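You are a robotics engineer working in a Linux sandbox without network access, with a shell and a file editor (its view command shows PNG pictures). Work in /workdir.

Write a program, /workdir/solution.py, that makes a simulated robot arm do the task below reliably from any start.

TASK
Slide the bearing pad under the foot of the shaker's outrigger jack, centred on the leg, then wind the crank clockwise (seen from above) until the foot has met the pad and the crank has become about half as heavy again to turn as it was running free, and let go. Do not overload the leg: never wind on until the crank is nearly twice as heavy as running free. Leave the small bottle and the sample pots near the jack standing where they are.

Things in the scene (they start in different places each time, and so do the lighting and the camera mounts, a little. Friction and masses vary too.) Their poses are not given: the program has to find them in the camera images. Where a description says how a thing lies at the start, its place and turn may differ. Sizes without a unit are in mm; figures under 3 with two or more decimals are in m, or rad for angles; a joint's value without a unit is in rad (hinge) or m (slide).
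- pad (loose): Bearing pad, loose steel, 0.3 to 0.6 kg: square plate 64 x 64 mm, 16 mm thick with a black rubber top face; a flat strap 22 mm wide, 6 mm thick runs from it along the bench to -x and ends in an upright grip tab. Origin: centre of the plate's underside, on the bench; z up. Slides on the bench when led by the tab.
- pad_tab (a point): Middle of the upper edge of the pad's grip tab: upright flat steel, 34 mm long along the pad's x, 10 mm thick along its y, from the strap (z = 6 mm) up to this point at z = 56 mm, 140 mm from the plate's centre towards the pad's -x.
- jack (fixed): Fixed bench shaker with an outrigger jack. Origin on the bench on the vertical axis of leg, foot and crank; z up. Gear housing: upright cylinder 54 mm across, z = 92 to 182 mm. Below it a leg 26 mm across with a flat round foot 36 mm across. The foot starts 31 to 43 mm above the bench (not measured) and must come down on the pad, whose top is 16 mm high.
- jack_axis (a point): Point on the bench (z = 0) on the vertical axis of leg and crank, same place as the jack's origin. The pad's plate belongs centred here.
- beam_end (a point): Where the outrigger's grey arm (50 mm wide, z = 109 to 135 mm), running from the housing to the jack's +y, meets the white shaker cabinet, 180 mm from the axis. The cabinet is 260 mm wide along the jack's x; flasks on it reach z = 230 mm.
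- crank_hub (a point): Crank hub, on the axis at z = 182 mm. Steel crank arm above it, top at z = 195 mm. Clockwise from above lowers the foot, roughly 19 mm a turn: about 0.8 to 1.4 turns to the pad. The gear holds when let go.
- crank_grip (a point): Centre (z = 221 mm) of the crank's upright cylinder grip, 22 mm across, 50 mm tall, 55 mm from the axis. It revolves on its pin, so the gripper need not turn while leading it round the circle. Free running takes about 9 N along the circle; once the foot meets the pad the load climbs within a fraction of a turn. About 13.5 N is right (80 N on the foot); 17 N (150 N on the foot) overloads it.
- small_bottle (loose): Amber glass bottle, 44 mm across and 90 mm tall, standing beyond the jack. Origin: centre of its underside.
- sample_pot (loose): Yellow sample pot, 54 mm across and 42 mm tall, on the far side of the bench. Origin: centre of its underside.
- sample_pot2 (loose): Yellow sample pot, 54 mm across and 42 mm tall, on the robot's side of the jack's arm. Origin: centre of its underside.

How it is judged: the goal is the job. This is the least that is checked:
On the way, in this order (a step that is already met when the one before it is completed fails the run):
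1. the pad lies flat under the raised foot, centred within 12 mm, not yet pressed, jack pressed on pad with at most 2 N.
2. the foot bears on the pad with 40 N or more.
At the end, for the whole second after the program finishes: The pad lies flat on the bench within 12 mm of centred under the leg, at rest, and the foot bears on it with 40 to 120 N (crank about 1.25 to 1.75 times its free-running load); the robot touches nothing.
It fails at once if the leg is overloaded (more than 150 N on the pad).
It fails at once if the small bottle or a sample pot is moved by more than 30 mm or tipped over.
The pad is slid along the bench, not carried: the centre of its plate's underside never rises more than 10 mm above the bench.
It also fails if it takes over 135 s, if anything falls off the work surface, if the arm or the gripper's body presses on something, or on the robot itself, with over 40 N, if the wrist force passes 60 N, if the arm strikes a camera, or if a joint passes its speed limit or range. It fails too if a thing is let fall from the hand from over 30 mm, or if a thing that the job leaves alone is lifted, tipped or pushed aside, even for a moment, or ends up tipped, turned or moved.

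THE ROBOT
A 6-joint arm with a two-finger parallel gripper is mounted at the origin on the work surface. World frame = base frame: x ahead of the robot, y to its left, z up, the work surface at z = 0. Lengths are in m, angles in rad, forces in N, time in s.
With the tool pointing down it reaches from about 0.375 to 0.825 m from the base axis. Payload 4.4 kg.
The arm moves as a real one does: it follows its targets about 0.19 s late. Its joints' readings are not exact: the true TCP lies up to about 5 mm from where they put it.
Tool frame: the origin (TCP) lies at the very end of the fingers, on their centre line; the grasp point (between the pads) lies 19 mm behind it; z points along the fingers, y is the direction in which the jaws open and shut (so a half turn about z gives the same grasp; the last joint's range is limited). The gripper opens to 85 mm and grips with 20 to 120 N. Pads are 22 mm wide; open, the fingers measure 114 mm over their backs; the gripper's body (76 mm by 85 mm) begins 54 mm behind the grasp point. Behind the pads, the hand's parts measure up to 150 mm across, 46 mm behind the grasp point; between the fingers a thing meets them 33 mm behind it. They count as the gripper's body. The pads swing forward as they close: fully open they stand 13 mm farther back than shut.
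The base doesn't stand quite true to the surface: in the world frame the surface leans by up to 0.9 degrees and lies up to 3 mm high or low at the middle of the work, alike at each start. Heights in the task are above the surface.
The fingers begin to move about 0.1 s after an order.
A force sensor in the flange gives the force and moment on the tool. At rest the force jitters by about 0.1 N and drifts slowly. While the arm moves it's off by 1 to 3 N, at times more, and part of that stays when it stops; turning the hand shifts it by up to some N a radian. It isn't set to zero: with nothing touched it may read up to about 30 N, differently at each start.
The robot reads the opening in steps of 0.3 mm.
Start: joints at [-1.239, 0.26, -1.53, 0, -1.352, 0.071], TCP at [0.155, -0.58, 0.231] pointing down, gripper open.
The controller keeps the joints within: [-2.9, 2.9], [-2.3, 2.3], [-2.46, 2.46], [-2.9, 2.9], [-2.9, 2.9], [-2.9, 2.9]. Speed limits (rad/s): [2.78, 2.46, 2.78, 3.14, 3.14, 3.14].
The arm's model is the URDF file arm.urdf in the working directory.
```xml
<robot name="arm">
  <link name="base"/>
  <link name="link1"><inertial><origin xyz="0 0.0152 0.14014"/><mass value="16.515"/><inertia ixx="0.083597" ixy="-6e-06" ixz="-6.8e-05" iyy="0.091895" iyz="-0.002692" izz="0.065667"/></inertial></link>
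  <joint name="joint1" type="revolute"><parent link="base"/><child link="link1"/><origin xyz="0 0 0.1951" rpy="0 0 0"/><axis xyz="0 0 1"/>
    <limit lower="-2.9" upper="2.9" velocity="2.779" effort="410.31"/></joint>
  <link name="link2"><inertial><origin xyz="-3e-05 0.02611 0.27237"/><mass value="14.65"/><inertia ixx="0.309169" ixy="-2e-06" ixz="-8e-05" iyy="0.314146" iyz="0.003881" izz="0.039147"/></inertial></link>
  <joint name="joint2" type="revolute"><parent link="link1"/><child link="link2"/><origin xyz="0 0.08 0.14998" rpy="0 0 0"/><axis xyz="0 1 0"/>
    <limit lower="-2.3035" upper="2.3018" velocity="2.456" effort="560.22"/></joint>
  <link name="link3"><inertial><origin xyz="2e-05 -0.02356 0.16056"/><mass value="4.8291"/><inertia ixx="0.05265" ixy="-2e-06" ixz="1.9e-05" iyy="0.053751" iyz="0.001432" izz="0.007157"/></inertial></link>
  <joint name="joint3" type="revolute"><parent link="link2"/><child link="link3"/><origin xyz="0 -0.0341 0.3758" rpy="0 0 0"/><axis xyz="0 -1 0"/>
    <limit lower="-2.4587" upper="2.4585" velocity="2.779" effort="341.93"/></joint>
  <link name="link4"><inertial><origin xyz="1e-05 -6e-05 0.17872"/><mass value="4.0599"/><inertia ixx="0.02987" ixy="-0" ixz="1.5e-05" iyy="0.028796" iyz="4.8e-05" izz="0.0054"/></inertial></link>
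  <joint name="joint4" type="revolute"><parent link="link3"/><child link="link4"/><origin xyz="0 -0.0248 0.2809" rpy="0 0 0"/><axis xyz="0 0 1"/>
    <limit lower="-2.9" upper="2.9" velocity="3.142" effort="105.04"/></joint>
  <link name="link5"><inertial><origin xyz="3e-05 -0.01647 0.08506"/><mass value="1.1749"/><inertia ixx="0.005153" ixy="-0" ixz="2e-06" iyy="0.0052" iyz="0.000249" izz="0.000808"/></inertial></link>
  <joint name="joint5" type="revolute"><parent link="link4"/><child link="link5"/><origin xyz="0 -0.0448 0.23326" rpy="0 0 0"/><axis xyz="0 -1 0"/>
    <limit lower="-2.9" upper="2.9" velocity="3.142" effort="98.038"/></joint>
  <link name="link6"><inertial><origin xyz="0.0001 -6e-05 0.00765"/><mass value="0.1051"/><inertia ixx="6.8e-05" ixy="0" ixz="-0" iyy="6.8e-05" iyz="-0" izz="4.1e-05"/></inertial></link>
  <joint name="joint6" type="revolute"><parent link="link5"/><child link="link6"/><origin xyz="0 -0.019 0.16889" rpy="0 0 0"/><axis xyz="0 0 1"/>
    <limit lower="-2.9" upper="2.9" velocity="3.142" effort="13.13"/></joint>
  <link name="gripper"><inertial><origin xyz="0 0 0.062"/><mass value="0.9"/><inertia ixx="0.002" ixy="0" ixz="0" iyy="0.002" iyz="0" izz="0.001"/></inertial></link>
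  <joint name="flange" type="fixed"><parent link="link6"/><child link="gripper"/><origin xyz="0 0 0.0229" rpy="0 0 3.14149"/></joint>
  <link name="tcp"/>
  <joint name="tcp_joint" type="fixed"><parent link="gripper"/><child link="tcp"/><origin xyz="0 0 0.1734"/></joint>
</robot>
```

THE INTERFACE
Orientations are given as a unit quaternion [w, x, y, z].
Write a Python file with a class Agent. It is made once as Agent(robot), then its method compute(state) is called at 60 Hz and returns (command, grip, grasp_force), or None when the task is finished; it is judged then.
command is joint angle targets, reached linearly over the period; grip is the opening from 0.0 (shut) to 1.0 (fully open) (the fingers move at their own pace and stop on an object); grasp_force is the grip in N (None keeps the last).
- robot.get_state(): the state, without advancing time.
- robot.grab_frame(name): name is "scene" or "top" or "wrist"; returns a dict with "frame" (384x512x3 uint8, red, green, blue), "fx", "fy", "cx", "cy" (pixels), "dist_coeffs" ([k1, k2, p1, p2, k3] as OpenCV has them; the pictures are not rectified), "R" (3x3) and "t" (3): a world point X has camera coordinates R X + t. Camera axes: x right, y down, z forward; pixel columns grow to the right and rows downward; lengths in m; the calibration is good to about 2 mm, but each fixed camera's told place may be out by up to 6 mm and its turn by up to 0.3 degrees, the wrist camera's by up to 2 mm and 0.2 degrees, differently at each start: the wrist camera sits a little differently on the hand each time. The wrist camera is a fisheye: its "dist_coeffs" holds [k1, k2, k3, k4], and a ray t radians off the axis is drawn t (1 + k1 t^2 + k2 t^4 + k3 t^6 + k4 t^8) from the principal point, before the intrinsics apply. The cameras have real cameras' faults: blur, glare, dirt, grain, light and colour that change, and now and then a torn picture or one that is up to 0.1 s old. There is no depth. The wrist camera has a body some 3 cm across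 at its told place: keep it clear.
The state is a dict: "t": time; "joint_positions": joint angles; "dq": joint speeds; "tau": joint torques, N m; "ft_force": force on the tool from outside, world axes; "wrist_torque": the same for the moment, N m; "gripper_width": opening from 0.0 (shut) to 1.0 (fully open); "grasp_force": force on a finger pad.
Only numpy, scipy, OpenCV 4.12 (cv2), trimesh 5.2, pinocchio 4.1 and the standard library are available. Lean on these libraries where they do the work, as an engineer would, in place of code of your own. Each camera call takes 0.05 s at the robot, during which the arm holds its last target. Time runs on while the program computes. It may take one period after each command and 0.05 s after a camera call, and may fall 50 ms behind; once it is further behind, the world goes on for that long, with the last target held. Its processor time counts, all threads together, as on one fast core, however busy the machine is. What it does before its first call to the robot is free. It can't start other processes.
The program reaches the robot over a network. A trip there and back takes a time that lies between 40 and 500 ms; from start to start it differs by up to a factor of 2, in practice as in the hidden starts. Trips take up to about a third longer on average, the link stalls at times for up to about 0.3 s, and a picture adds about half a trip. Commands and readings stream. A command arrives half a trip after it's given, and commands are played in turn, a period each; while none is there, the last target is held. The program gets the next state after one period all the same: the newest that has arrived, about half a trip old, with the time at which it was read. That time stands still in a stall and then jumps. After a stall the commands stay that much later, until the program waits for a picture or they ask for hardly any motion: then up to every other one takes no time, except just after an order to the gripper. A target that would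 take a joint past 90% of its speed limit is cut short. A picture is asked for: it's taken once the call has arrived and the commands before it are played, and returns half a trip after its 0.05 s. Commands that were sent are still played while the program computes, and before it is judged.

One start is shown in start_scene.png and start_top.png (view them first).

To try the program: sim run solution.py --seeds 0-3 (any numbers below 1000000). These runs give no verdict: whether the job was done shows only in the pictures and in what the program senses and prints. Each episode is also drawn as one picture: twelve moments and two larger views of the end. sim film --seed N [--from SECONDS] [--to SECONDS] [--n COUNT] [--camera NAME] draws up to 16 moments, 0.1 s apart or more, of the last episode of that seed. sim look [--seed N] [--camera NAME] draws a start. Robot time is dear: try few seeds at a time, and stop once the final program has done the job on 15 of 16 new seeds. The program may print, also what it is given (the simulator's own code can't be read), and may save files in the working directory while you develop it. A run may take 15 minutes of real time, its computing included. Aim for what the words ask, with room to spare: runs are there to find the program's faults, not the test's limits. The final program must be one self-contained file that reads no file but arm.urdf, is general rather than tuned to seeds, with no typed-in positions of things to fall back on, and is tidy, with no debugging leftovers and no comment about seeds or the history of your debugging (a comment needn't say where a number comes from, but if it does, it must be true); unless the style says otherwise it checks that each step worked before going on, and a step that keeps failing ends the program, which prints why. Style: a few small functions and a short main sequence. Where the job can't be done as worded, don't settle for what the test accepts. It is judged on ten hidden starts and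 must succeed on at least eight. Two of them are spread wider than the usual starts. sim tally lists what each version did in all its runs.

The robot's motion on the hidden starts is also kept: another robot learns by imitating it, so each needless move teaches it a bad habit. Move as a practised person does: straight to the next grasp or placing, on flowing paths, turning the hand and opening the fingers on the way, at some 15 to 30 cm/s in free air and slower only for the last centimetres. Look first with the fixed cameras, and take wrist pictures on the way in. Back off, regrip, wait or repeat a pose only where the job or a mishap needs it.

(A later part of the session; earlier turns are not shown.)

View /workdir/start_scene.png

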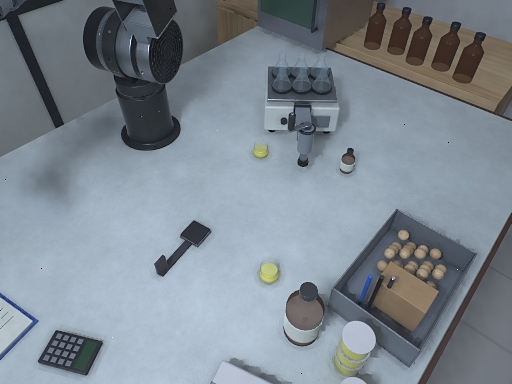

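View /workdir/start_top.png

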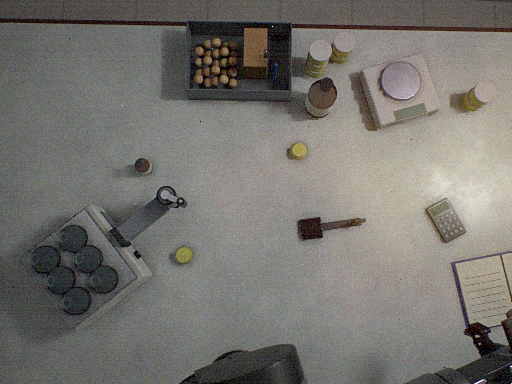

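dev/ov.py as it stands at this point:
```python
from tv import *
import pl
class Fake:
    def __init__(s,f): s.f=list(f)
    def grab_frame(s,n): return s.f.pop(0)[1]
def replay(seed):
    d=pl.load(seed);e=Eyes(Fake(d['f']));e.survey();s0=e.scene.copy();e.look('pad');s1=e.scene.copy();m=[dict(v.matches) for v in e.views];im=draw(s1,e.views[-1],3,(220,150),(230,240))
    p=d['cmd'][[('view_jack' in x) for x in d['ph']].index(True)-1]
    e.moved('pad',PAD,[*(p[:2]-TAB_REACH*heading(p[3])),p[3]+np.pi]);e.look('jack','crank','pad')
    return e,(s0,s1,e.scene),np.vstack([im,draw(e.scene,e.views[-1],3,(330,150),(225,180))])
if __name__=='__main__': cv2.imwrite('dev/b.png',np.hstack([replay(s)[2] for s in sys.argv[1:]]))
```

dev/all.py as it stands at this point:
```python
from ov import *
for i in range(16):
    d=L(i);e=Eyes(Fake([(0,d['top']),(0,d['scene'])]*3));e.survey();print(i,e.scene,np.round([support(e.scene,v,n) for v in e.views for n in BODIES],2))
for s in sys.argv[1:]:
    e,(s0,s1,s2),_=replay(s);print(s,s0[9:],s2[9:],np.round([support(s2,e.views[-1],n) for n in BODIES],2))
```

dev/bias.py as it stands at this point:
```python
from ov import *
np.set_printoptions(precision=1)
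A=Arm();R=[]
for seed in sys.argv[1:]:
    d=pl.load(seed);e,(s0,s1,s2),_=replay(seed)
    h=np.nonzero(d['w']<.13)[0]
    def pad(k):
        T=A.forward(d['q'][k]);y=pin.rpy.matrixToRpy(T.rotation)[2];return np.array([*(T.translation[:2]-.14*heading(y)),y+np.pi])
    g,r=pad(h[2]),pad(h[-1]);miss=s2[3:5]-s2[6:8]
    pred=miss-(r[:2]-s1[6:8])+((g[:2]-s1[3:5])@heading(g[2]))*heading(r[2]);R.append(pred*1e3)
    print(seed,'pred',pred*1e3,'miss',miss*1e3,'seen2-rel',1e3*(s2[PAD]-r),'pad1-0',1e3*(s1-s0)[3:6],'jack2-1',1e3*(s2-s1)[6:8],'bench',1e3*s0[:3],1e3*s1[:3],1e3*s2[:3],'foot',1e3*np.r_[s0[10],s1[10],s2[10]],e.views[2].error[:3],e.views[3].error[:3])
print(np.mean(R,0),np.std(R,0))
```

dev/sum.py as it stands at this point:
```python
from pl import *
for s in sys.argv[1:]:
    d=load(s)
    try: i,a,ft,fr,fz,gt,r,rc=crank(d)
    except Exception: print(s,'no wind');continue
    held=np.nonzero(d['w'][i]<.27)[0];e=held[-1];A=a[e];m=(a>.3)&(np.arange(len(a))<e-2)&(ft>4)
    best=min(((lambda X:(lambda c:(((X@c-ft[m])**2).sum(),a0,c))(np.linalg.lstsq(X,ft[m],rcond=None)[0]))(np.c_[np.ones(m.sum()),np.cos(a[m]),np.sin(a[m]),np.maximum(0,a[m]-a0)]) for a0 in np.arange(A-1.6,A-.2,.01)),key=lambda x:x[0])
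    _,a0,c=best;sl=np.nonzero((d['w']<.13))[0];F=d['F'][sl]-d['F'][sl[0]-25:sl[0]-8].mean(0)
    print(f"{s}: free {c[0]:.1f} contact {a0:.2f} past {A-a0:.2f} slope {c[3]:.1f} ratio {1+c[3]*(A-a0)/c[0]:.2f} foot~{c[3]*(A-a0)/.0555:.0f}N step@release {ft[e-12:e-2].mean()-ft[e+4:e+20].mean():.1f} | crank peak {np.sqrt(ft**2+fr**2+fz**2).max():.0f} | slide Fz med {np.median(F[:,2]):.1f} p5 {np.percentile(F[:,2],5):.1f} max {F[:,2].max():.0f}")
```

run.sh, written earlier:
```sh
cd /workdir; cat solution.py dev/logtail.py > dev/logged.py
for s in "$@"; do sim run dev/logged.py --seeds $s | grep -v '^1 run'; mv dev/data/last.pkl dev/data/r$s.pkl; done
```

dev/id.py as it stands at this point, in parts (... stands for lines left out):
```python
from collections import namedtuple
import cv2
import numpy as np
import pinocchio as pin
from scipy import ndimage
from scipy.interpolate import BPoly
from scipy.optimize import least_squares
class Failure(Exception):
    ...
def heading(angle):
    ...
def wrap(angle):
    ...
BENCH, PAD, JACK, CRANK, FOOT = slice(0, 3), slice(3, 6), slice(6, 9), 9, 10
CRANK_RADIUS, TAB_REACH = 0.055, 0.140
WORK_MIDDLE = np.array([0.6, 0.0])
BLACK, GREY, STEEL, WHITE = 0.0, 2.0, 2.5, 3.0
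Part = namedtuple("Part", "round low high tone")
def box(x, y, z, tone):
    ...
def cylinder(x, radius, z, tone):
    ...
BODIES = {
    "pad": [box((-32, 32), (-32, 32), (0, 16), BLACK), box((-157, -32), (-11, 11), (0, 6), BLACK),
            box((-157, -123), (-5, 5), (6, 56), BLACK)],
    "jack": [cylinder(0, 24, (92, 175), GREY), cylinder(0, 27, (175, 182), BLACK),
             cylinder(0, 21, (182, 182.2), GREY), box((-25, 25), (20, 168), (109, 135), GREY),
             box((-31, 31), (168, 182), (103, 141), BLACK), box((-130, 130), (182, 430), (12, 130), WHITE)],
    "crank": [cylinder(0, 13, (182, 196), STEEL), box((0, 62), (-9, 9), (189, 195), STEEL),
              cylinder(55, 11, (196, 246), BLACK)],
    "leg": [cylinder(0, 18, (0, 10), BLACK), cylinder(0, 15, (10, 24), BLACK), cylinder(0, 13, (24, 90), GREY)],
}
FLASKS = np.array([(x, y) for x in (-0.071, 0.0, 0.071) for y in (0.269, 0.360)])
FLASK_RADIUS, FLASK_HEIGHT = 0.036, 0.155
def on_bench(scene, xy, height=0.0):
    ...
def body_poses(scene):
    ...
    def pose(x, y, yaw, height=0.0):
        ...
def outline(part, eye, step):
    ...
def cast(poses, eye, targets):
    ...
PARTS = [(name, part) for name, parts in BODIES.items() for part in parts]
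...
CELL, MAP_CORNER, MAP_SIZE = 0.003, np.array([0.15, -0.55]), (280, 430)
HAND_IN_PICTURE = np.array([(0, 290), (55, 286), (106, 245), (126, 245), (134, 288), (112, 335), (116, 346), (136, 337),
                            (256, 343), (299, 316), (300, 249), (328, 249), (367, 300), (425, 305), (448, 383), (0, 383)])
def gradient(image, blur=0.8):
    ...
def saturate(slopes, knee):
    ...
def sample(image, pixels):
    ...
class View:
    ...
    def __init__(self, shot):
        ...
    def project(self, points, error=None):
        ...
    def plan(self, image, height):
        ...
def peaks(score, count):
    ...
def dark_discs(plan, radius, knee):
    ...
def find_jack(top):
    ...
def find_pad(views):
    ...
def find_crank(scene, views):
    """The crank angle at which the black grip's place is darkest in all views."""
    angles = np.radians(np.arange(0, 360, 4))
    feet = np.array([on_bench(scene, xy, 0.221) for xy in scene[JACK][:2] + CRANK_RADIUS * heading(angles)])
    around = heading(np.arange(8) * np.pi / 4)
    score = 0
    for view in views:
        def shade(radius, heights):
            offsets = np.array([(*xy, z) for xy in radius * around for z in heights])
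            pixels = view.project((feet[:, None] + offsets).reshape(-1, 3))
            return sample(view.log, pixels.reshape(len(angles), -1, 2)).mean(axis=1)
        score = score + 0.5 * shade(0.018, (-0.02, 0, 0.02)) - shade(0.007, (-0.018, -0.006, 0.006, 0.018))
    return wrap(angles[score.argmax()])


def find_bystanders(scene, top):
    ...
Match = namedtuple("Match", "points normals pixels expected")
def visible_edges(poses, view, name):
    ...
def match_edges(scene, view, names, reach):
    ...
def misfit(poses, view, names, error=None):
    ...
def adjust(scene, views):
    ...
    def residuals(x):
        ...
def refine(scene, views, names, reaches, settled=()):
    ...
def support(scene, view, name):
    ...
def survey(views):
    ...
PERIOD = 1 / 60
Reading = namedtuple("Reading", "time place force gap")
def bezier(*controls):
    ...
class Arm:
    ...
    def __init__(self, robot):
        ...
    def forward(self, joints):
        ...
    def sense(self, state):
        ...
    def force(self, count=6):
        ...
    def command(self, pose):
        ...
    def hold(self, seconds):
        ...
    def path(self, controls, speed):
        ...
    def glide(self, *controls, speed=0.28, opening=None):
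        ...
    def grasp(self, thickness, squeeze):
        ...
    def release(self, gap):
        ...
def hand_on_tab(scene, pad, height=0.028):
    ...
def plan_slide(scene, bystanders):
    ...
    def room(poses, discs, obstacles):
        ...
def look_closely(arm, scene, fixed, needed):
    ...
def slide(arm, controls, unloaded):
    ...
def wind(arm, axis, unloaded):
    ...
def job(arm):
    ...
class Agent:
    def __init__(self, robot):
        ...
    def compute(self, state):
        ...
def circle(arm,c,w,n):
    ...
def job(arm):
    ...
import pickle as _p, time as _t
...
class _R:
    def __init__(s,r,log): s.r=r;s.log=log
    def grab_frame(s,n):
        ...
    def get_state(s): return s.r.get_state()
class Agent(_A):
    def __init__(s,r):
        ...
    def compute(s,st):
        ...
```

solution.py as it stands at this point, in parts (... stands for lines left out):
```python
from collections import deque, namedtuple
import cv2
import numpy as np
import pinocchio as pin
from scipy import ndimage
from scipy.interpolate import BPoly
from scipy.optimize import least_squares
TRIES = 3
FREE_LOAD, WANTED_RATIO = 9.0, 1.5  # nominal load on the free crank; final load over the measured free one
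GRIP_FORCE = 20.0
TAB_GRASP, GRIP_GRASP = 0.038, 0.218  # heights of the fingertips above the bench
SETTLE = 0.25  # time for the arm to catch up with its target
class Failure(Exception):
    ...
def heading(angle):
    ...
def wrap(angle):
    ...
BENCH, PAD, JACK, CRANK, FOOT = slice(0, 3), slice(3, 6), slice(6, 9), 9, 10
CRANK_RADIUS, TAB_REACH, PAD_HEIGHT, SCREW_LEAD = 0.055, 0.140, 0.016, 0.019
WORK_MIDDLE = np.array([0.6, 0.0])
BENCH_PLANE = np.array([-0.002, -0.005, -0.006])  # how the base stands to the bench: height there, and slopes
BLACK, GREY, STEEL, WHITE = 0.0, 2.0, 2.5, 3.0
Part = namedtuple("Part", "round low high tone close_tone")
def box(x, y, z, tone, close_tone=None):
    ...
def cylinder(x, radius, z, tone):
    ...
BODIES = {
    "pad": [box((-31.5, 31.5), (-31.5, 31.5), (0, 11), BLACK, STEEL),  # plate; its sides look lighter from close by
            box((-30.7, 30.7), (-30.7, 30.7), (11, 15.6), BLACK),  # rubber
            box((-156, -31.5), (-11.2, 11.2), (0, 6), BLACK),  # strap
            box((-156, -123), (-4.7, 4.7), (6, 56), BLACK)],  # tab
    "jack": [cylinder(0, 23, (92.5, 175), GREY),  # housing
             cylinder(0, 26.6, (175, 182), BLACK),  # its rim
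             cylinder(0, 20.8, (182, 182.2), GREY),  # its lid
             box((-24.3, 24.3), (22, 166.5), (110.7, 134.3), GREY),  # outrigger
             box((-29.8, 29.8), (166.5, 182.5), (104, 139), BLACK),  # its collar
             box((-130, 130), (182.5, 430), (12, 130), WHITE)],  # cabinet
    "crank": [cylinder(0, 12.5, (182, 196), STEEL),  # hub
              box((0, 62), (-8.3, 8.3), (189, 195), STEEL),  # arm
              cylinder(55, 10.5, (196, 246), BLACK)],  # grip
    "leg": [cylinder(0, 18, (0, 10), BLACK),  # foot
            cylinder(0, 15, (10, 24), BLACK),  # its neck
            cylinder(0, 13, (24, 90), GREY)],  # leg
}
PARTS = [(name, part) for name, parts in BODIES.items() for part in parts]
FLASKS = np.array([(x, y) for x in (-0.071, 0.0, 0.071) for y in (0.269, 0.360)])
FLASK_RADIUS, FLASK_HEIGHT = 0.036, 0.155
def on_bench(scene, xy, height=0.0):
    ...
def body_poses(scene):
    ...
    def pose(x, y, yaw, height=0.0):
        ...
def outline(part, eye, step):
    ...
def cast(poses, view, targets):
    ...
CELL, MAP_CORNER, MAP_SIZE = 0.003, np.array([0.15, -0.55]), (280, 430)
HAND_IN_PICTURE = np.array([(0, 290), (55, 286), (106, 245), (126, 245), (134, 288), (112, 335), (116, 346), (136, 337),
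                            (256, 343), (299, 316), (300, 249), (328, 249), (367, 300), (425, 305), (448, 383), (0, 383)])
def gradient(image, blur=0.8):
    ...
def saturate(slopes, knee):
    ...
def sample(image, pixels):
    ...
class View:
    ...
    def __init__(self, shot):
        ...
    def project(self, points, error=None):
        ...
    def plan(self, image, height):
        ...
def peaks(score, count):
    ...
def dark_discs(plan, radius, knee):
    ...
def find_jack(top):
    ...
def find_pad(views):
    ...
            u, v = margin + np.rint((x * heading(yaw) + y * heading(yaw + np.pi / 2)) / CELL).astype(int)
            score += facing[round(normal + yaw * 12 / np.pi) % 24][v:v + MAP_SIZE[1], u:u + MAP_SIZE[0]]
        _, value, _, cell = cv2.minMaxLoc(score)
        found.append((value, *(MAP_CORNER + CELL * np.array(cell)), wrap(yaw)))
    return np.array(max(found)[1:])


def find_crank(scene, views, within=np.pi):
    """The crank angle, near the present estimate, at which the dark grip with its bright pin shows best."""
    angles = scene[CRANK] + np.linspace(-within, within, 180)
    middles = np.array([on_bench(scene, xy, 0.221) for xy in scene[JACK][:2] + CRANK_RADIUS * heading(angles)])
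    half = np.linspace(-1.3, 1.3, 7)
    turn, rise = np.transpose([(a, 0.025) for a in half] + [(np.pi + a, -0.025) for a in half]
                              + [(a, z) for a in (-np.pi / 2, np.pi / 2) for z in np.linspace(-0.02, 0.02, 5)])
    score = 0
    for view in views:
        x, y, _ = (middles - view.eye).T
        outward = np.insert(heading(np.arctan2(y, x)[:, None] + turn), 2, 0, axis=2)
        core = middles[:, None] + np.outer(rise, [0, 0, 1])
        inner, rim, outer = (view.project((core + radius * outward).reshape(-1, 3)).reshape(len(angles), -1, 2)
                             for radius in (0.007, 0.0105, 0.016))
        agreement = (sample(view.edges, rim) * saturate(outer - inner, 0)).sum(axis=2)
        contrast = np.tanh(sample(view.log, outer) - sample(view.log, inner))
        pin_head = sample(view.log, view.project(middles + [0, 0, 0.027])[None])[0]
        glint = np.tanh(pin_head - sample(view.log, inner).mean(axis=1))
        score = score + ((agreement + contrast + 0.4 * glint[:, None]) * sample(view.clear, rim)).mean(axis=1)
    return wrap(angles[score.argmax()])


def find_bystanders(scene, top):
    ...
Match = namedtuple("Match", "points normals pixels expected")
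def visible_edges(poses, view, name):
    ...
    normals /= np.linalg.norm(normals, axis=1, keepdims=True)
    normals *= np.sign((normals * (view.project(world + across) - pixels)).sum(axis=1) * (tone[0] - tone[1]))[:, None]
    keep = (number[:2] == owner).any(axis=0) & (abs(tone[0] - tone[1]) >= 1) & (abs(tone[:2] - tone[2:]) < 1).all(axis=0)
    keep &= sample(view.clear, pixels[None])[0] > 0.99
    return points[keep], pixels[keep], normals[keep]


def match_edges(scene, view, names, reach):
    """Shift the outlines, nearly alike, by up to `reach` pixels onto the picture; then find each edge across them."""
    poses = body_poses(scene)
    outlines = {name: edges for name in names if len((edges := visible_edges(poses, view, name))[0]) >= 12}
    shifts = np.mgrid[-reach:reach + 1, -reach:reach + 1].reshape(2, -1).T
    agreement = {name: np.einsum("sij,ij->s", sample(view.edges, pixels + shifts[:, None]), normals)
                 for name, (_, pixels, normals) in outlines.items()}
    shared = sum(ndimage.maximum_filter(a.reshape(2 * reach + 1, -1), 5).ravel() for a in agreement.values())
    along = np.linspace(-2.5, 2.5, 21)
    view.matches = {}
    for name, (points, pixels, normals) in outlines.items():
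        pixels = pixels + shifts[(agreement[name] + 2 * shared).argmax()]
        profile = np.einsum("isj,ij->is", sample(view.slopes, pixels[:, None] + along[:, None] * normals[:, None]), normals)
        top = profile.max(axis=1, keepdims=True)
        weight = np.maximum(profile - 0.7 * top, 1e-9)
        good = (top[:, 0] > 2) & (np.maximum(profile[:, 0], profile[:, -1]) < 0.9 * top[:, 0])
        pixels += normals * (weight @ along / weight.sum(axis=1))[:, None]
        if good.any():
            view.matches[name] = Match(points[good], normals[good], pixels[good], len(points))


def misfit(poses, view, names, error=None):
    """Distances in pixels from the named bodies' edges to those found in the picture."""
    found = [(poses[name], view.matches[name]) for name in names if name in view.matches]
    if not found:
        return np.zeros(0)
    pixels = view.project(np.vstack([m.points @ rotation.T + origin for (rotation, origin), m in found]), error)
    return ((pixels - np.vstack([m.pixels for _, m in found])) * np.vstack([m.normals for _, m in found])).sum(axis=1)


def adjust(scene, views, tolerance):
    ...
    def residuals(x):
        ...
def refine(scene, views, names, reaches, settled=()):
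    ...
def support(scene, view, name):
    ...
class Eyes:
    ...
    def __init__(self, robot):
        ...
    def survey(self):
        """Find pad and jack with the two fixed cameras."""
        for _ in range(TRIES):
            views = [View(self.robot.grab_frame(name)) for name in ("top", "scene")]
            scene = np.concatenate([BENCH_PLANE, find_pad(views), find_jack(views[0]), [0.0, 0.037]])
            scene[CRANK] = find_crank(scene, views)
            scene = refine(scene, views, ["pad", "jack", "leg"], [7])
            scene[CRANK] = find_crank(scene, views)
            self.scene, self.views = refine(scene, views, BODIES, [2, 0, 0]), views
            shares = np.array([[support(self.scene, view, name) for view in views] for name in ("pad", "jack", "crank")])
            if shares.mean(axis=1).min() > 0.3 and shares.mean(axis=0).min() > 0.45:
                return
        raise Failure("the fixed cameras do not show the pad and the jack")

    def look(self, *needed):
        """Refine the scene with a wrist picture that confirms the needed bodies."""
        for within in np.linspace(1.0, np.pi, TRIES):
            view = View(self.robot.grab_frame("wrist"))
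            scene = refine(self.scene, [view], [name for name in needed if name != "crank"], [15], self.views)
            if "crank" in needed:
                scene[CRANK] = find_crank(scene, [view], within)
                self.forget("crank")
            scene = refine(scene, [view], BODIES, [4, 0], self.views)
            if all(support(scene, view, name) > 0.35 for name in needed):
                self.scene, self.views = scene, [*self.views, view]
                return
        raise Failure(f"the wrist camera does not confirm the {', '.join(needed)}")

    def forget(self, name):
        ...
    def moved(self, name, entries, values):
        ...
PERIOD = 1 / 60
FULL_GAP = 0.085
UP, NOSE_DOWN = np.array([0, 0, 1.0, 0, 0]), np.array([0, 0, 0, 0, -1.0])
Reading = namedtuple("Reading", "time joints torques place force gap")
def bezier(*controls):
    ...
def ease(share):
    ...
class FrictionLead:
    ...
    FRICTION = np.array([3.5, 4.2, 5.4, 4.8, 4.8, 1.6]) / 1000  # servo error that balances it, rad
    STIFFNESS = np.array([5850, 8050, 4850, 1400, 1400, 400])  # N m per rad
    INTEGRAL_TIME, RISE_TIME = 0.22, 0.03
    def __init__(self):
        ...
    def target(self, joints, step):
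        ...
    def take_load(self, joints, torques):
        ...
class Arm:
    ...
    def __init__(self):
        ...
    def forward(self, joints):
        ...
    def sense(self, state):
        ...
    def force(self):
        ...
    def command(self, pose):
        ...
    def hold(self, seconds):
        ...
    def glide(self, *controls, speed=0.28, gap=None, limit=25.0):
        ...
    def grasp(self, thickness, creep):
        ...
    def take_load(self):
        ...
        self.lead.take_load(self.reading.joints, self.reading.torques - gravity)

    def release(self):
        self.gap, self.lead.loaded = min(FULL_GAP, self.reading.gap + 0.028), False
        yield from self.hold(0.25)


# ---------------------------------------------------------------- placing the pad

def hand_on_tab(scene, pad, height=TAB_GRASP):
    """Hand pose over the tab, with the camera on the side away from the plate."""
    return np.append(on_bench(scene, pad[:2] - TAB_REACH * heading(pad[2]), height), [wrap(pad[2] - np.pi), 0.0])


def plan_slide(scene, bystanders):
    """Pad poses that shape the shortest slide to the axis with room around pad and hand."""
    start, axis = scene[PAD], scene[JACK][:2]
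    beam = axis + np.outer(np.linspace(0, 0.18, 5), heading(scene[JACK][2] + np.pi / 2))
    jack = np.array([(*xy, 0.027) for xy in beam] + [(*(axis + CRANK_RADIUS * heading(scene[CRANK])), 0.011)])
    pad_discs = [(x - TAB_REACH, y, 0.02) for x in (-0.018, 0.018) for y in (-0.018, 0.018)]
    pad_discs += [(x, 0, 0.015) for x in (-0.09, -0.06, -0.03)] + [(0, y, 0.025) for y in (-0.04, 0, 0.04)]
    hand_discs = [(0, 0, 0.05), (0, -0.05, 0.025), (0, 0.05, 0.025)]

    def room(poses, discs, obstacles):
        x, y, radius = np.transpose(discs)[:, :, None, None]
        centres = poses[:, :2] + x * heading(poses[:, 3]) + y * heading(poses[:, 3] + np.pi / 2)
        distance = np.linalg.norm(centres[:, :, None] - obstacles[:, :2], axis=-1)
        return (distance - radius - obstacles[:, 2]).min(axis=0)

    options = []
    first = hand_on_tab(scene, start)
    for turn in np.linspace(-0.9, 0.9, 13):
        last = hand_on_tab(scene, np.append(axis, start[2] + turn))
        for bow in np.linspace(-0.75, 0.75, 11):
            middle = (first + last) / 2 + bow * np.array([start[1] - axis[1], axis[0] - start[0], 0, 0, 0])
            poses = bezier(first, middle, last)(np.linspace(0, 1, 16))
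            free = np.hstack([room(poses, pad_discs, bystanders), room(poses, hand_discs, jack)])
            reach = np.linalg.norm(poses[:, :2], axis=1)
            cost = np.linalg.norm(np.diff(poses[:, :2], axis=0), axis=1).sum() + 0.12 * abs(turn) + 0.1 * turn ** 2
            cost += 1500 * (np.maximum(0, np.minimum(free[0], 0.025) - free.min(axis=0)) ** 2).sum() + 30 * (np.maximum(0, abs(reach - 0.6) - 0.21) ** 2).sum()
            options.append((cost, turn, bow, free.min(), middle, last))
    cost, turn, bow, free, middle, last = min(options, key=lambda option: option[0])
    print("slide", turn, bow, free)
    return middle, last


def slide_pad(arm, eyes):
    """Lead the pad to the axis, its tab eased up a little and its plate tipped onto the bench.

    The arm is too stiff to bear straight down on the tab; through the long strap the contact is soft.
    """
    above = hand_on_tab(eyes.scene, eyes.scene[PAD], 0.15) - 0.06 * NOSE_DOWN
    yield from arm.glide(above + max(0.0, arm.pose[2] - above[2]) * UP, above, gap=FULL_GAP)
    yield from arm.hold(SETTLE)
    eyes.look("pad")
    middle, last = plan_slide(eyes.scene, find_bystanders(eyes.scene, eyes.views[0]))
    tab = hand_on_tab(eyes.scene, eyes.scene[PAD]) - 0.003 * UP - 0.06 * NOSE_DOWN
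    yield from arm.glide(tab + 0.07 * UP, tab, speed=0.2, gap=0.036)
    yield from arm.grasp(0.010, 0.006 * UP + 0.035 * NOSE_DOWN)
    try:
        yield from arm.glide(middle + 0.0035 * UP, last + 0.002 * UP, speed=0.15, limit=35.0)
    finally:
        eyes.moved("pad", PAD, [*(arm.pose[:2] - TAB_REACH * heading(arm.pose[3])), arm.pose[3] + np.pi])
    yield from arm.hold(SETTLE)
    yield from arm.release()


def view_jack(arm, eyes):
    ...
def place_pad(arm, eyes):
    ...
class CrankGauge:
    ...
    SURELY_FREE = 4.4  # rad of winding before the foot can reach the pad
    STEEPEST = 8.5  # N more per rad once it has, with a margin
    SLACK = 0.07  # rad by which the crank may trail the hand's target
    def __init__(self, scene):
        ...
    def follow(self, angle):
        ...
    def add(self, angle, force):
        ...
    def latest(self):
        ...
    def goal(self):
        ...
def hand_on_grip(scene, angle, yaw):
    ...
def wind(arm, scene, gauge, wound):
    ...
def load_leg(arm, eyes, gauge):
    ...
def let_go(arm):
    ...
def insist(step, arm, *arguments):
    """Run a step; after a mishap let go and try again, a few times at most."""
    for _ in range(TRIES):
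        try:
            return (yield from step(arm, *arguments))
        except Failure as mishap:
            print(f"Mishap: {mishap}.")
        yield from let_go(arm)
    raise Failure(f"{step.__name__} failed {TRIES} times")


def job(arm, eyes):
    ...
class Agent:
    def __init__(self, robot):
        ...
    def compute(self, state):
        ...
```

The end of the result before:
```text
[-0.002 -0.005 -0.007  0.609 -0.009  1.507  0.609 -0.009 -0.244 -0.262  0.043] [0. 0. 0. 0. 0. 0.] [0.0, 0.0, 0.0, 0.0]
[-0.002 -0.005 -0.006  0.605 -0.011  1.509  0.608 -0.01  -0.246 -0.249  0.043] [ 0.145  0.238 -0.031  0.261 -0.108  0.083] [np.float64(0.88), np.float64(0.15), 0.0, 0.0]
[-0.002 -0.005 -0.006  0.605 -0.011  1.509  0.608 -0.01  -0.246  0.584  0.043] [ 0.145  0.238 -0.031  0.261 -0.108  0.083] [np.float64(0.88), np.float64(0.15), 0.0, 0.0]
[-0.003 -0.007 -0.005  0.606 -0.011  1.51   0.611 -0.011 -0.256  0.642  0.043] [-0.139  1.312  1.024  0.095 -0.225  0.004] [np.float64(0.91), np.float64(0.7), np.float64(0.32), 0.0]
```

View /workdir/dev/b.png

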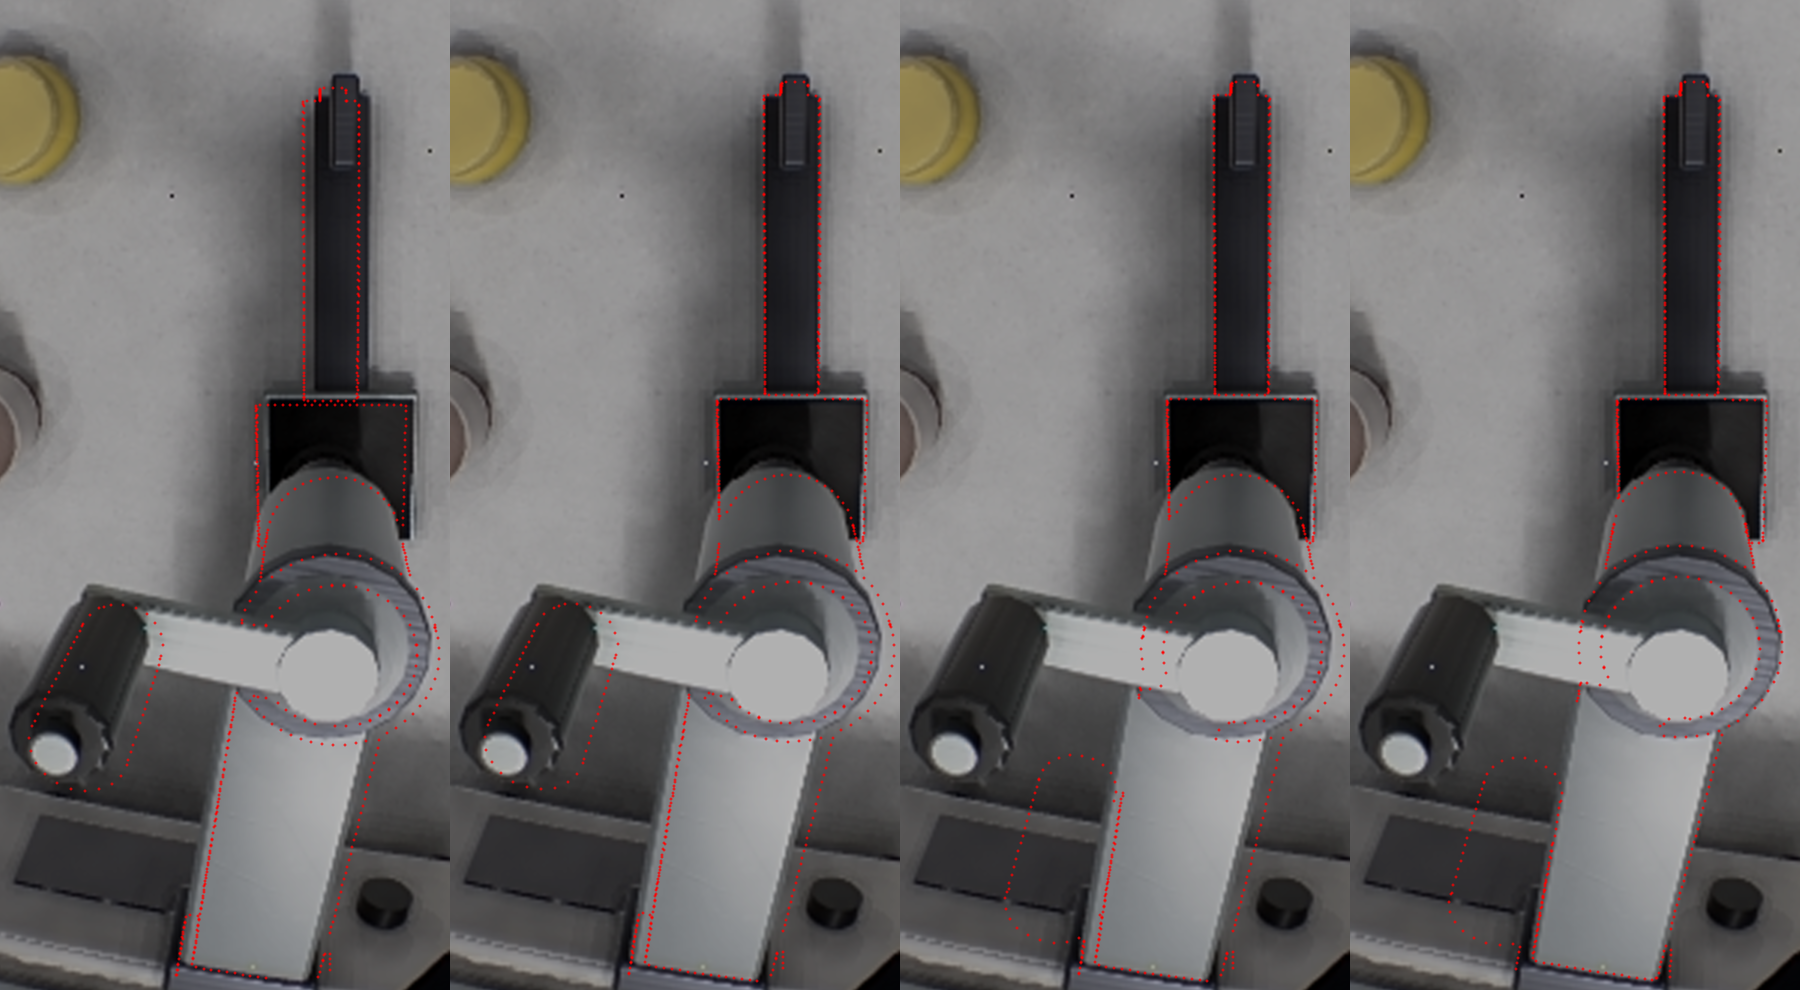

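```bash
cd /workdir; python - <<'E'
s=open('solution.py').read()
a=s.index('def match_edges');b=s.index("def misfit")
s=s[:a]+'''def edge_strength(slopes, normals):
    """Slopes that lie along the normals count; reversed ones, as glare makes them, count less."""
    along = slopes[..., 0] * normals[..., 0] + slopes[..., 1] * normals[..., 1]
    alignment = along ** 2 / (slopes[..., 0] ** 2 + slopes[..., 1] ** 2 + 1e-9)
    return np.maximum(along, -0.4 * along) * alignment ** 2


def match_edges(scene, view, names, reach):
    """Shift each outline by up to `reach` pixels onto the picture, then find each edge across it."""
    poses = body_poses(scene)
    outlines = {name: edges for name in names if len((edges := visible_edges(poses, view, name))[0]) >= 8}
    shifts = np.mgrid[-reach:reach + 1, -reach:reach + 1].reshape(2, -1).T
    scores = {name: edge_strength(sample(view.edges, pixels + shifts[:, None]), normals).sum(axis=1)
              for name, (_, pixels, normals) in outlines.items()}
    if not view.on_wrist:  # a far camera's error shifts all bodies nearly alike
        shared = sum(ndimage.maximum_filter(s.reshape(2 * reach + 1, -1), 5).ravel() for s in scores.values())
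        scores = {name: score + 2 * shared for name, score in scores.items()}
    steps = np.linspace(-2.5, 2.5, 21)
    view.matches = {}
    for name, (points, pixels, normals) in outlines.items():
        pixels = pixels + shifts[scores[name].argmax()]
        profile = edge_strength(sample(view.slopes, pixels + steps[:, None, None] * normals), normals)
        weight = np.maximum(profile - 0.7 * profile.max(axis=0), 1e-9)
        pixels += normals * (steps @ weight / weight.sum(axis=0))[:, None]
        good = profile[[0, -1]].max(axis=0) < 0.9 * profile.max(axis=0)
        good &= edge_strength(sample(view.edges, pixels[None])[0], normals) > 0.18
        if good.any():
            view.matches[name] = Match(points[good], normals[good], pixels[good], len(points))


'''+s[b:]
s=s.replace("agreement = (sample(view.edges, rim) * saturate(outer - inner, 0)).sum(axis=2)","agreement = edge_strength(sample(view.edges, rim), saturate(outer - inner, 0))")
a=s.index("        for within in");b=s.index("            if all(support")
s=s[:a]+'''        for _ in range(TRIES):
            view = View(self.robot.grab_frame("wrist"))
            scene = refine(self.scene, [view], needed, [14], self.views)
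            scene = refine(scene, [view], BODIES, [3, 0], self.views)
            if "crank" in needed and support(scene, view, "crank") < 0.45:
                self.forget("crank")
                scene = refine(self.scene, [view], ["jack", "pad"], [14, 3], self.views)
                scene[CRANK] = find_crank(scene, [view])
                scene = refine(scene, [view], BODIES, [3, 0], self.views)
'''+s[b:]
s=s.replace(", views, within=np.pi):",", views):").replace("The crank angle, near the present estimate, at","The crank angle at").replace("scene[CRANK] + np.linspace(-within, within, 180)","np.radians(np.arange(-180, 180, 2))").replace("return wrap(angles[score.argmax()])","return angles[score.argmax()]")
a=s.index("def plan_slide");b=s.index("def slide_pad")
s=s[:a]+'''def clearances(poses, discs, obstacles):
    """Least gap, for each hand pose and obstacle, to discs (x, y, radius) that move with the hand."""
    x, y, radius = np.transpose(discs)[:, :, None, None]
    centres = poses[:, :2] + x * heading(poses[:, 3]) + y * heading(poses[:, 3] + np.pi / 2)
    distance = np.linalg.norm(centres[:, :, None] - obstacles[:, :2], axis=-1)
    return (distance - radius - obstacles[:, 2]).min(axis=0)


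def plan_slide(scene, bystanders):
    """Middle and last control pose of a short slide to the axis, with room around pad and hand."""
    start, axis = scene[PAD], scene[JACK][:2]
    outrigger = axis + np.outer(np.linspace(0, 0.18, 5), heading(scene[JACK][2] + np.pi / 2))
    jack = np.array([(*xy, 0.027) for xy in outrigger] + [(*(axis + CRANK_RADIUS * heading(scene[CRANK])), 0.011)])
    first = hand_on_tab(scene, start)
    sideways = np.array([start[1] - axis[1], axis[0] - start[0], 0, 0, 0])

    def cost(route):
        poses = bezier(first, *route)(np.linspace(0, 1, 16))
        gaps = np.hstack([clearances(poses, LOW_DISCS, bystanders), clearances(poses, HAND_DISCS, jack)])
        tightness = np.maximum(0, np.minimum(gaps[0], 0.025) - gaps.min(axis=0))
        overreach = np.maximum(0, abs(np.linalg.norm(poses[:, :2], axis=1) - 0.6) - 0.21)
        length, turn = np.linalg.norm(np.diff(poses[:, :2], axis=0), axis=1).sum(), abs(poses[-1, 3] - first[3])
        return length + 0.12 * turn + 0.1 * turn ** 2 + 1500 * tightness @ tightness + 30 * overreach @ overreach

    ends = [hand_on_tab(scene, np.append(axis, start[2] + turn)) for turn in np.linspace(-1.05, 1.05, 15)]
    return min((((first + last) / 2 + bow * sideways, last) for last in ends for bow in np.linspace(-0.9, 0.9, 13)), key=cost)


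'''+s[b:]
s=s.replace('''placing the pad

''','''placing the pad

# Footprints in the hand's frame: plate, strap and fingers near the bench; the gripper's body higher up.
LOW_DISCS = ([(x - TAB_REACH, y, 0.02) for x in (-0.018, 0.018) for y in (-0.018, 0.018)]
             + [(x, 0, 0.015) for x in (-0.09, -0.06, -0.03)] + [(0, y, 0.025) for y in (-0.04, 0, 0.04)])
HAND_DISCS = [(0, 0, 0.05), (0, -0.05, 0.025), (0, 0.05, 0.025)]


''')
open('solution.py','w').write(s)
E
cat >> dev/logtail.py <<'E'
_ps=plan_slide
def plan_slide(sc,b):
    r=_ps(sc,b);f=hand_on_tab(sc,sc[PAD]);P=bezier(f,*r)(np.linspace(0,1,16));print('turn %.2f bow %.3f clear %.3f'%(r[1][3]-f[3],np.linalg.norm((r[0]-(f+r[1])/2)[:2]),clearances(P,LOW_DISCS,b).min()));return r
E
cat > dev/stress.py <<'E'
from ov import *
rng=np.random.default_rng(0)
for seed in sys.argv[1:]:
    d=pl.load(seed);e=Eyes(Fake(d['f']));e.survey();e.look('pad');sp=support(e.scene,e.views[-1],'pad')
    p=d['cmd'][[('view_jack' in x) for x in d['ph']].index(True)-1]
    e.moved('pad',PAD,[*(p[:2]-TAB_REACH*heading(p[3])),p[3]+np.pi]);s0=e.scene.copy();V=list(e.views);st=[(v.error.copy(),dict(v.matches)) for v in V];R=[];bad=0
    for k in range(10):
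        for v,(a,b) in zip(V,st): v.error,v.matches=a.copy(),dict(b)
        f=dict(d['f'][3][1]);e.scene=s0.copy();e.views=list(V);dt=np.zeros(3)
        if k: dt=rng.normal(0,.0015,3);f['t']=f['t']+dt;e.scene[3:5]+=rng.normal(0,.003,2);e.scene[CRANK]+=rng.normal(0,.1 if k<7 else 1)
        e.robot=Fake([(0,f)]*3)
        try: e.look('jack','crank','pad')
        except Failure: bad+=1;continue
        s=e.scene;R.append([*(1e3*(s[3:5]-s[6:8])),wrap(s[CRANK]),*[support(s,e.views[-1],n) for n in ('pad','jack','crank')]])
    print(seed,'look1 %.2f'%sp,'fail',bad,np.round(R[0],2),'range',np.ptp(R,axis=0).round(2))
E
python dev/all.py; python dev/stress.py 4 2 11 13 0 9 1;python dev/bias.py 4 2 11 13 0 9 1 | cut -c1-40
```

```text
0 [-0.001 -0.005 -0.006  0.536 -0.064  2.193  0.561 -0.052 -0.385  2.924  0.035] [0.98 0.65 0.67 0.   0.84 0.62 0.86 0.93]
1 [-0.003 -0.005 -0.006  0.509 -0.041  2.207  0.619  0.119  0.231 -0.733  0.04 ] [0.98 0.74 0.93 0.   0.85 0.53 0.94 0.96]
2 [-0.002 -0.005 -0.006  0.504 -0.316  1.152  0.592  0.019 -0.326 -2.45   0.037] [0.98 0.77 0.79 0.   0.94 0.78 0.9  0.96]
3 [-0.002 -0.005 -0.006  0.486 -0.237  1.998  0.578  0.022  0.118  0.021  0.042] [0.93 0.72 0.73 0.   0.94 0.77 0.87 0.95]
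4 [-0.002 -0.005 -0.006  0.517 -0.162  2.234  0.571 -0.001 -0.371 -2.517  0.035] [0.92 0.68 0.86 0.   1.   0.85 1.   0.96]
5 [-0.002 -0.005 -0.006  0.425 -0.199  1.239  0.557  0.046 -0.066  0.009  0.045] [1.   0.79 0.9  0.   0.96 0.61 0.79 0.95]
6 [-0.002 -0.005 -0.006  0.481 -0.172  1.933  0.588 -0.052 -0.13   2.49   0.031] [0.95 0.66 0.86 0.   0.98 0.8  0.9  0.96]
7 [-0.002 -0.005 -0.007  0.474 -0.158  1.737  0.567  0.189 -0.036 -0.936  0.04 ] [0.97 0.79 0.93 0.   0.95 0.66 0.88 0.96]
8 [-0.002 -0.005 -0.006  0.533 -0.253  1.027  0.495  0.084  0.196 -3.007  0.032] [0.99 0.72 0.93 0.   0.89 0.72 0.86 0.92]
9 [-0.002 -0.005 -0.006  0.683 -0.101  1.513  0.678 -0.065 -0.027 -2.628  0.037] [0.98 0.74 0.85 0.   0.88 0.68 0.83 0.94]
10 [-0.002 -0.005 -0.006  0.457 -0.054  1.831  0.58  -0.023 -0.272 -2.034  0.039] [0.98 0.76 1.   0.   0.72 0.6  0.8  0.91]
11 [-0.003 -0.005 -0.007  0.518 -0.135  1.947  0.415 -0.007 -0.419 -0.721  0.042] [0.99 0.73 0.87 0.   0.98 0.87 0.74 1.  ]
12 [-0.003 -0.005 -0.006  0.63  -0.076  1.902  0.543  0.041 -0.225 -1.338  0.04 ] [0.93 0.69 0.9  0.   0.93 0.79 0.9  0.96]
13 [-0.002 -0.005 -0.006  0.601 -0.125  2.104  0.614 -0.007 -0.246 -0.266  0.043] [0.99 0.71 0.93 0.   0.91 0.67 0.86 0.91]
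14 [-0.002 -0.005 -0.006  0.56  -0.177  1.759  0.506 -0.034  0.293 -1.998  0.036] [0.93 0.73 0.9  0.   0.98 0.87 1.   0.96]
15 [-0.002 -0.005 -0.006  0.485 -0.056  2.017  0.552  0.163 -0.262 -2.257  0.037] [0.89 0.63 0.97 0.   0.99 0.83 0.93 0.96]
4 look1 0.78 fail 0 [-2.69  2.85 -2.51  0.74  0.79  0.76] range [0.06 0.21 0.   0.01 0.01 0.02]
2 look1 0.89 fail 0 [-3.75  3.08 -2.47  0.9   0.69  0.68] range [1.19 0.8  0.01 0.03 0.11 0.11]
11 look1 0.84 fail 0 [-5.28  2.39 -0.72  0.74  0.85  0.92] range [0.36 0.36 1.86 0.02 0.2  0.41]
13 look1 0.89 fail 0 [-5.74  1.7  -0.28  0.9   0.64  0.56] range [0.55 0.68 0.02 0.02 0.04 0.06]
0 look1 0.85 fail 0 [-3.23  0.75  2.92  0.9   0.8   0.92] range [0.1  0.4  0.   0.01 0.01 0.  ]
9 look1 0.91 fail 0 [ 0.19 -0.86 -2.62  0.86  0.81  0.77] range [0.21 0.64 0.01 0.01 0.02 0.03]
1 look1 0.85 fail 0 [-0.38  4.18 -0.74  0.82  0.65  0.77] range [0.43 0.47 0.41 0.11 0.23 0.19]
4 pred [-1.7  0.8] miss [-2.7  2.9] seen
2 pred [-2.8  0.1] miss [-3.7  3.1] seen
11 pred [-3.8 -0. ] miss [-5.3  2.4] see
13 pred [-4.2  0.4] miss [-5.7  1.7] see
0 pred [-2.8  0.2] miss [-3.2  0.7] seen
9 pred [-0.4 -0.4] miss [ 0.2 -0.9] seen
1 pred [0.3 2.4] miss [-0.4  4.2] seen2-
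[-2.2  0.5] [1.5 0.8]
```

```bash
cd /workdir; python - <<'E'
s=open('solution.py').read()
a=s.index("            scene = refine(self.scene, [view], needed");b=s.index("            if all(support")
s=s[:a]+'''            scene = refine(self.scene, [view], [name for name in needed if name != "crank"], [14, 3], self.views)
            if "crank" in needed:
                scene[CRANK] = find_crank(scene, [view] + [old for old in self.views if "crank" in old.matches])
                scene = refine(scene, [view], needed, [3], self.views)
            scene = refine(scene, [view], BODIES, [0], self.views)
'''+s[b:]
s=s.replace("name) > 0.35 for","name) > 0.3 for")
open('solution.py','w').write(s)
E
sed -i "s/        e.robot=Fake/        if k==9: e.forget('crank')\n        e.robot=Fake/" dev/stress.py
python dev/stress.py 4 2 11 13 0 9 1; bash dev/run.sh 20 21 22 23; python dev/sum.py 20 21 22 23; python dev/ov.py 20 21 22 23
```

View /workdir/dev/b.png

```text
4 look1 0.78 fail 0 [-2.7   2.8  -2.51  0.73  0.79  0.74] range [0.06 0.21 0.   0.01 0.01 0.02]
2 look1 0.89 fail 0 [-3.74  3.13 -2.47  0.91  0.7   0.69] range [1.28 1.03 0.01 0.03 0.05 0.11]
11 look1 0.84 fail 0 [-5.3   2.34 -0.72  0.74  0.86  0.92] range [0.27 0.15 0.   0.01 0.03 0.03]
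13 look1 0.89 fail 0 [-5.66  1.7  -0.28  0.89  0.65  0.54] range [0.38 0.74 0.01 0.01 0.01 0.09]
0 look1 0.86 fail 0 [-3.24  0.75  2.92  0.9   0.8   0.92] range [0.11 0.28 0.   0.01 0.02 0.02]
9 look1 0.91 fail 0 [ 0.19 -0.87 -2.62  0.86  0.82  0.77] range [0.25 0.88 0.01 0.02 0.02 0.01]
1 look1 0.85 fail 0 [-0.29  4.13 -0.74  0.84  0.66  0.74] range [0.32 0.46 0.01 0.1  0.03 0.05]
seed 20: ran (7.21 s, 0.95 s of it while the program computed)
  peaks (forces smoothed over 0.04 s; joint_speed as a share of its limit): {'wrist_N': 0.03, 'joint_speed': 0.0}
  printed:
    Stopped: the fixed cameras do not show the pad and the jack.
seed 21: ran (27.91 s, 0.73 s of it while the program computed)
  peaks (forces smoothed over 0.04 s; joint_speed as a share of its limit): {'wrist_N': 26.45, 'joint_speed': 0.17}
  printed:
    survey [-0.0016 -0.005  -0.0061  0.5854 -0.1335  2.1735  0.5936 -0.001  -0.3007 -2.5232  0.0358]
    look   [-0.0002 -0.0051 -0.007   0.5809 -0.1401  2.1734  0.5892 -0.0075 -0.3    -2.527   0.0359] [ 0.2  0.4  0.1  0.3  0.  -0.4] [0.76 0.   0.   0.  ]
    turn -0.30 bow 0.020 clear 0.023
    look   [-0.0001 -0.0051 -0.0075  0.5879 -0.009   1.8815  0.5904 -0.0088 -0.3032 -2.5448  0.0358] [ 1.1  0.2  0.4  0.2 -0.1 -0.5] [0.67 0.83 0.91 0.  ]
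    The pad lies 2.5 mm from the leg's axis.
    integrator fix [ 0.1  0.  -0.3  0.7 -0.2 -0.1]
    After 1.15 turns the crank takes 1.43 times its free load of 9.5 N.
seed 21 drawn, picture: /workdir/pics/film_31_21.png
seed 22: ran (29.17 s, 0.77 s of it while the program computed)
  peaks (forces smoothed over 0.04 s; joint_speed as a share of its limit): {'wrist_N': 22.78, 'joint_speed': 0.23}
  printed:
    survey [-0.0022 -0.005  -0.0062  0.4876 -0.1501  1.4242  0.575   0.1129  0.2549 -1.2872  0.0382]
    look   [-0.0044 -0.0053 -0.0058  0.4915 -0.1483  1.4259  0.5788  0.115   0.2546 -1.289   0.038 ] [ 0.3  0.4  0.1 -0.2 -0.1  0.6] [0.71 0.   0.   0.  ]
    turn 0.00 bow 0.000 clear 0.051
    look   [-0.0018 -0.0057 -0.0072  0.5764  0.1096  1.4329  0.5778  0.1098  0.2535 -1.2972  0.0385] [ 0.7  0.2  0.4 -0.1 -0.1 -0.1] [0.65 0.9  0.72 0.  ]
    The pad lies 1.5 mm from the leg's axis.
    integrator fix [ 1.3  0.  -0.3  0.7  0.1  0.1]
    After 1.26 turns the crank takes 1.42 times its free load of 9.4 N.
seed 22 drawn, picture: /workdir/pics/film_32_22.png
seed 23: ran (29.47 s, 0.76 s of it while the program computed)
  peaks (forces smoothed over 0.04 s; joint_speed as a share of its limit): {'wrist_N': 27.8, 'joint_speed': 0.17}
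  printed:
    survey [-0.0018 -0.0056 -0.0064  0.5736 -0.1405  2.2406  0.5073  0.147  -0.1621 -2.497   0.0361]
    look   [-0.0004 -0.0056 -0.0067  0.5702 -0.143   2.2415  0.5041  0.1443 -0.1612 -2.4957  0.0362] [-0.2  0.1 -0.1  0.2  0.1 -0.4] [0.97 0.   0.   0.  ]
    turn -0.15 bow 0.044 clear 0.031
    look   [-0.0003 -0.0057 -0.0069  0.5018  0.1416  2.0998  0.5052  0.1435 -0.1673 -2.5054  0.0358] [ 0.6 -0.1  0.6  0.1  0.1 -0.5] [0.73 0.8  0.72 0.  ]
    The pad lies 3.9 mm from the leg's axis.
    integrator fix [-0.2 -0.1 -0.   0.9  5.1 -0.2]
    After 1.13 turns the crank takes 1.42 times its free load of 9.4 N.
seed 23 drawn, picture: /workdir/pics/film_33_23.png
20 no wind
21: free 9.4 contact 6.54 past 0.80 slope 5.8 ratio 1.49 foot~83N step@release 13.4 | crank peak 27 | slide Fz med -0.2 p5 -2.2 max 6
22: free 9.4 contact 7.23 past 0.77 slope 5.9 ratio 1.49 foot~82N step@release 13.6 | crank peak 24 | slide Fz med 0.3 p5 -2.0 max 2
23: free 9.4 contact 6.45 past 0.81 slope 5.8 ratio 1.50 foot~85N step@release 14.1 | crank peak 29 | slide Fz med 0.0 p5 -2.1 max 18
Traceback (most recent call last):
  File "/workdir/dev/ov.py", line 11, in <module>
    if __name__=='__main__': cv2.imwrite('dev/b.png',np.hstack([replay(s)[2] for s in sys.argv[1:]]))
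                                                                ~~~~~~^^^
  File "/workdir/dev/ov.py", line 7, in replay
    d=pl.load(seed);e=Eyes(Fake(d['f']));e.survey();s0=e.scene.copy();e.look('pad');s1=e.scene.copy();m=[dict(v.matches) for v in e.views];im=draw(s1,e.views[-1],3,(220,150),(230,240))
                                         ~~~~~~~~^^
  File "/workdir/solution.py", line 394, in survey
    raise Failure("the fixed cameras do not show the pad and the jack")
solution.Failure: the fixed cameras do not show the pad and the jack
```

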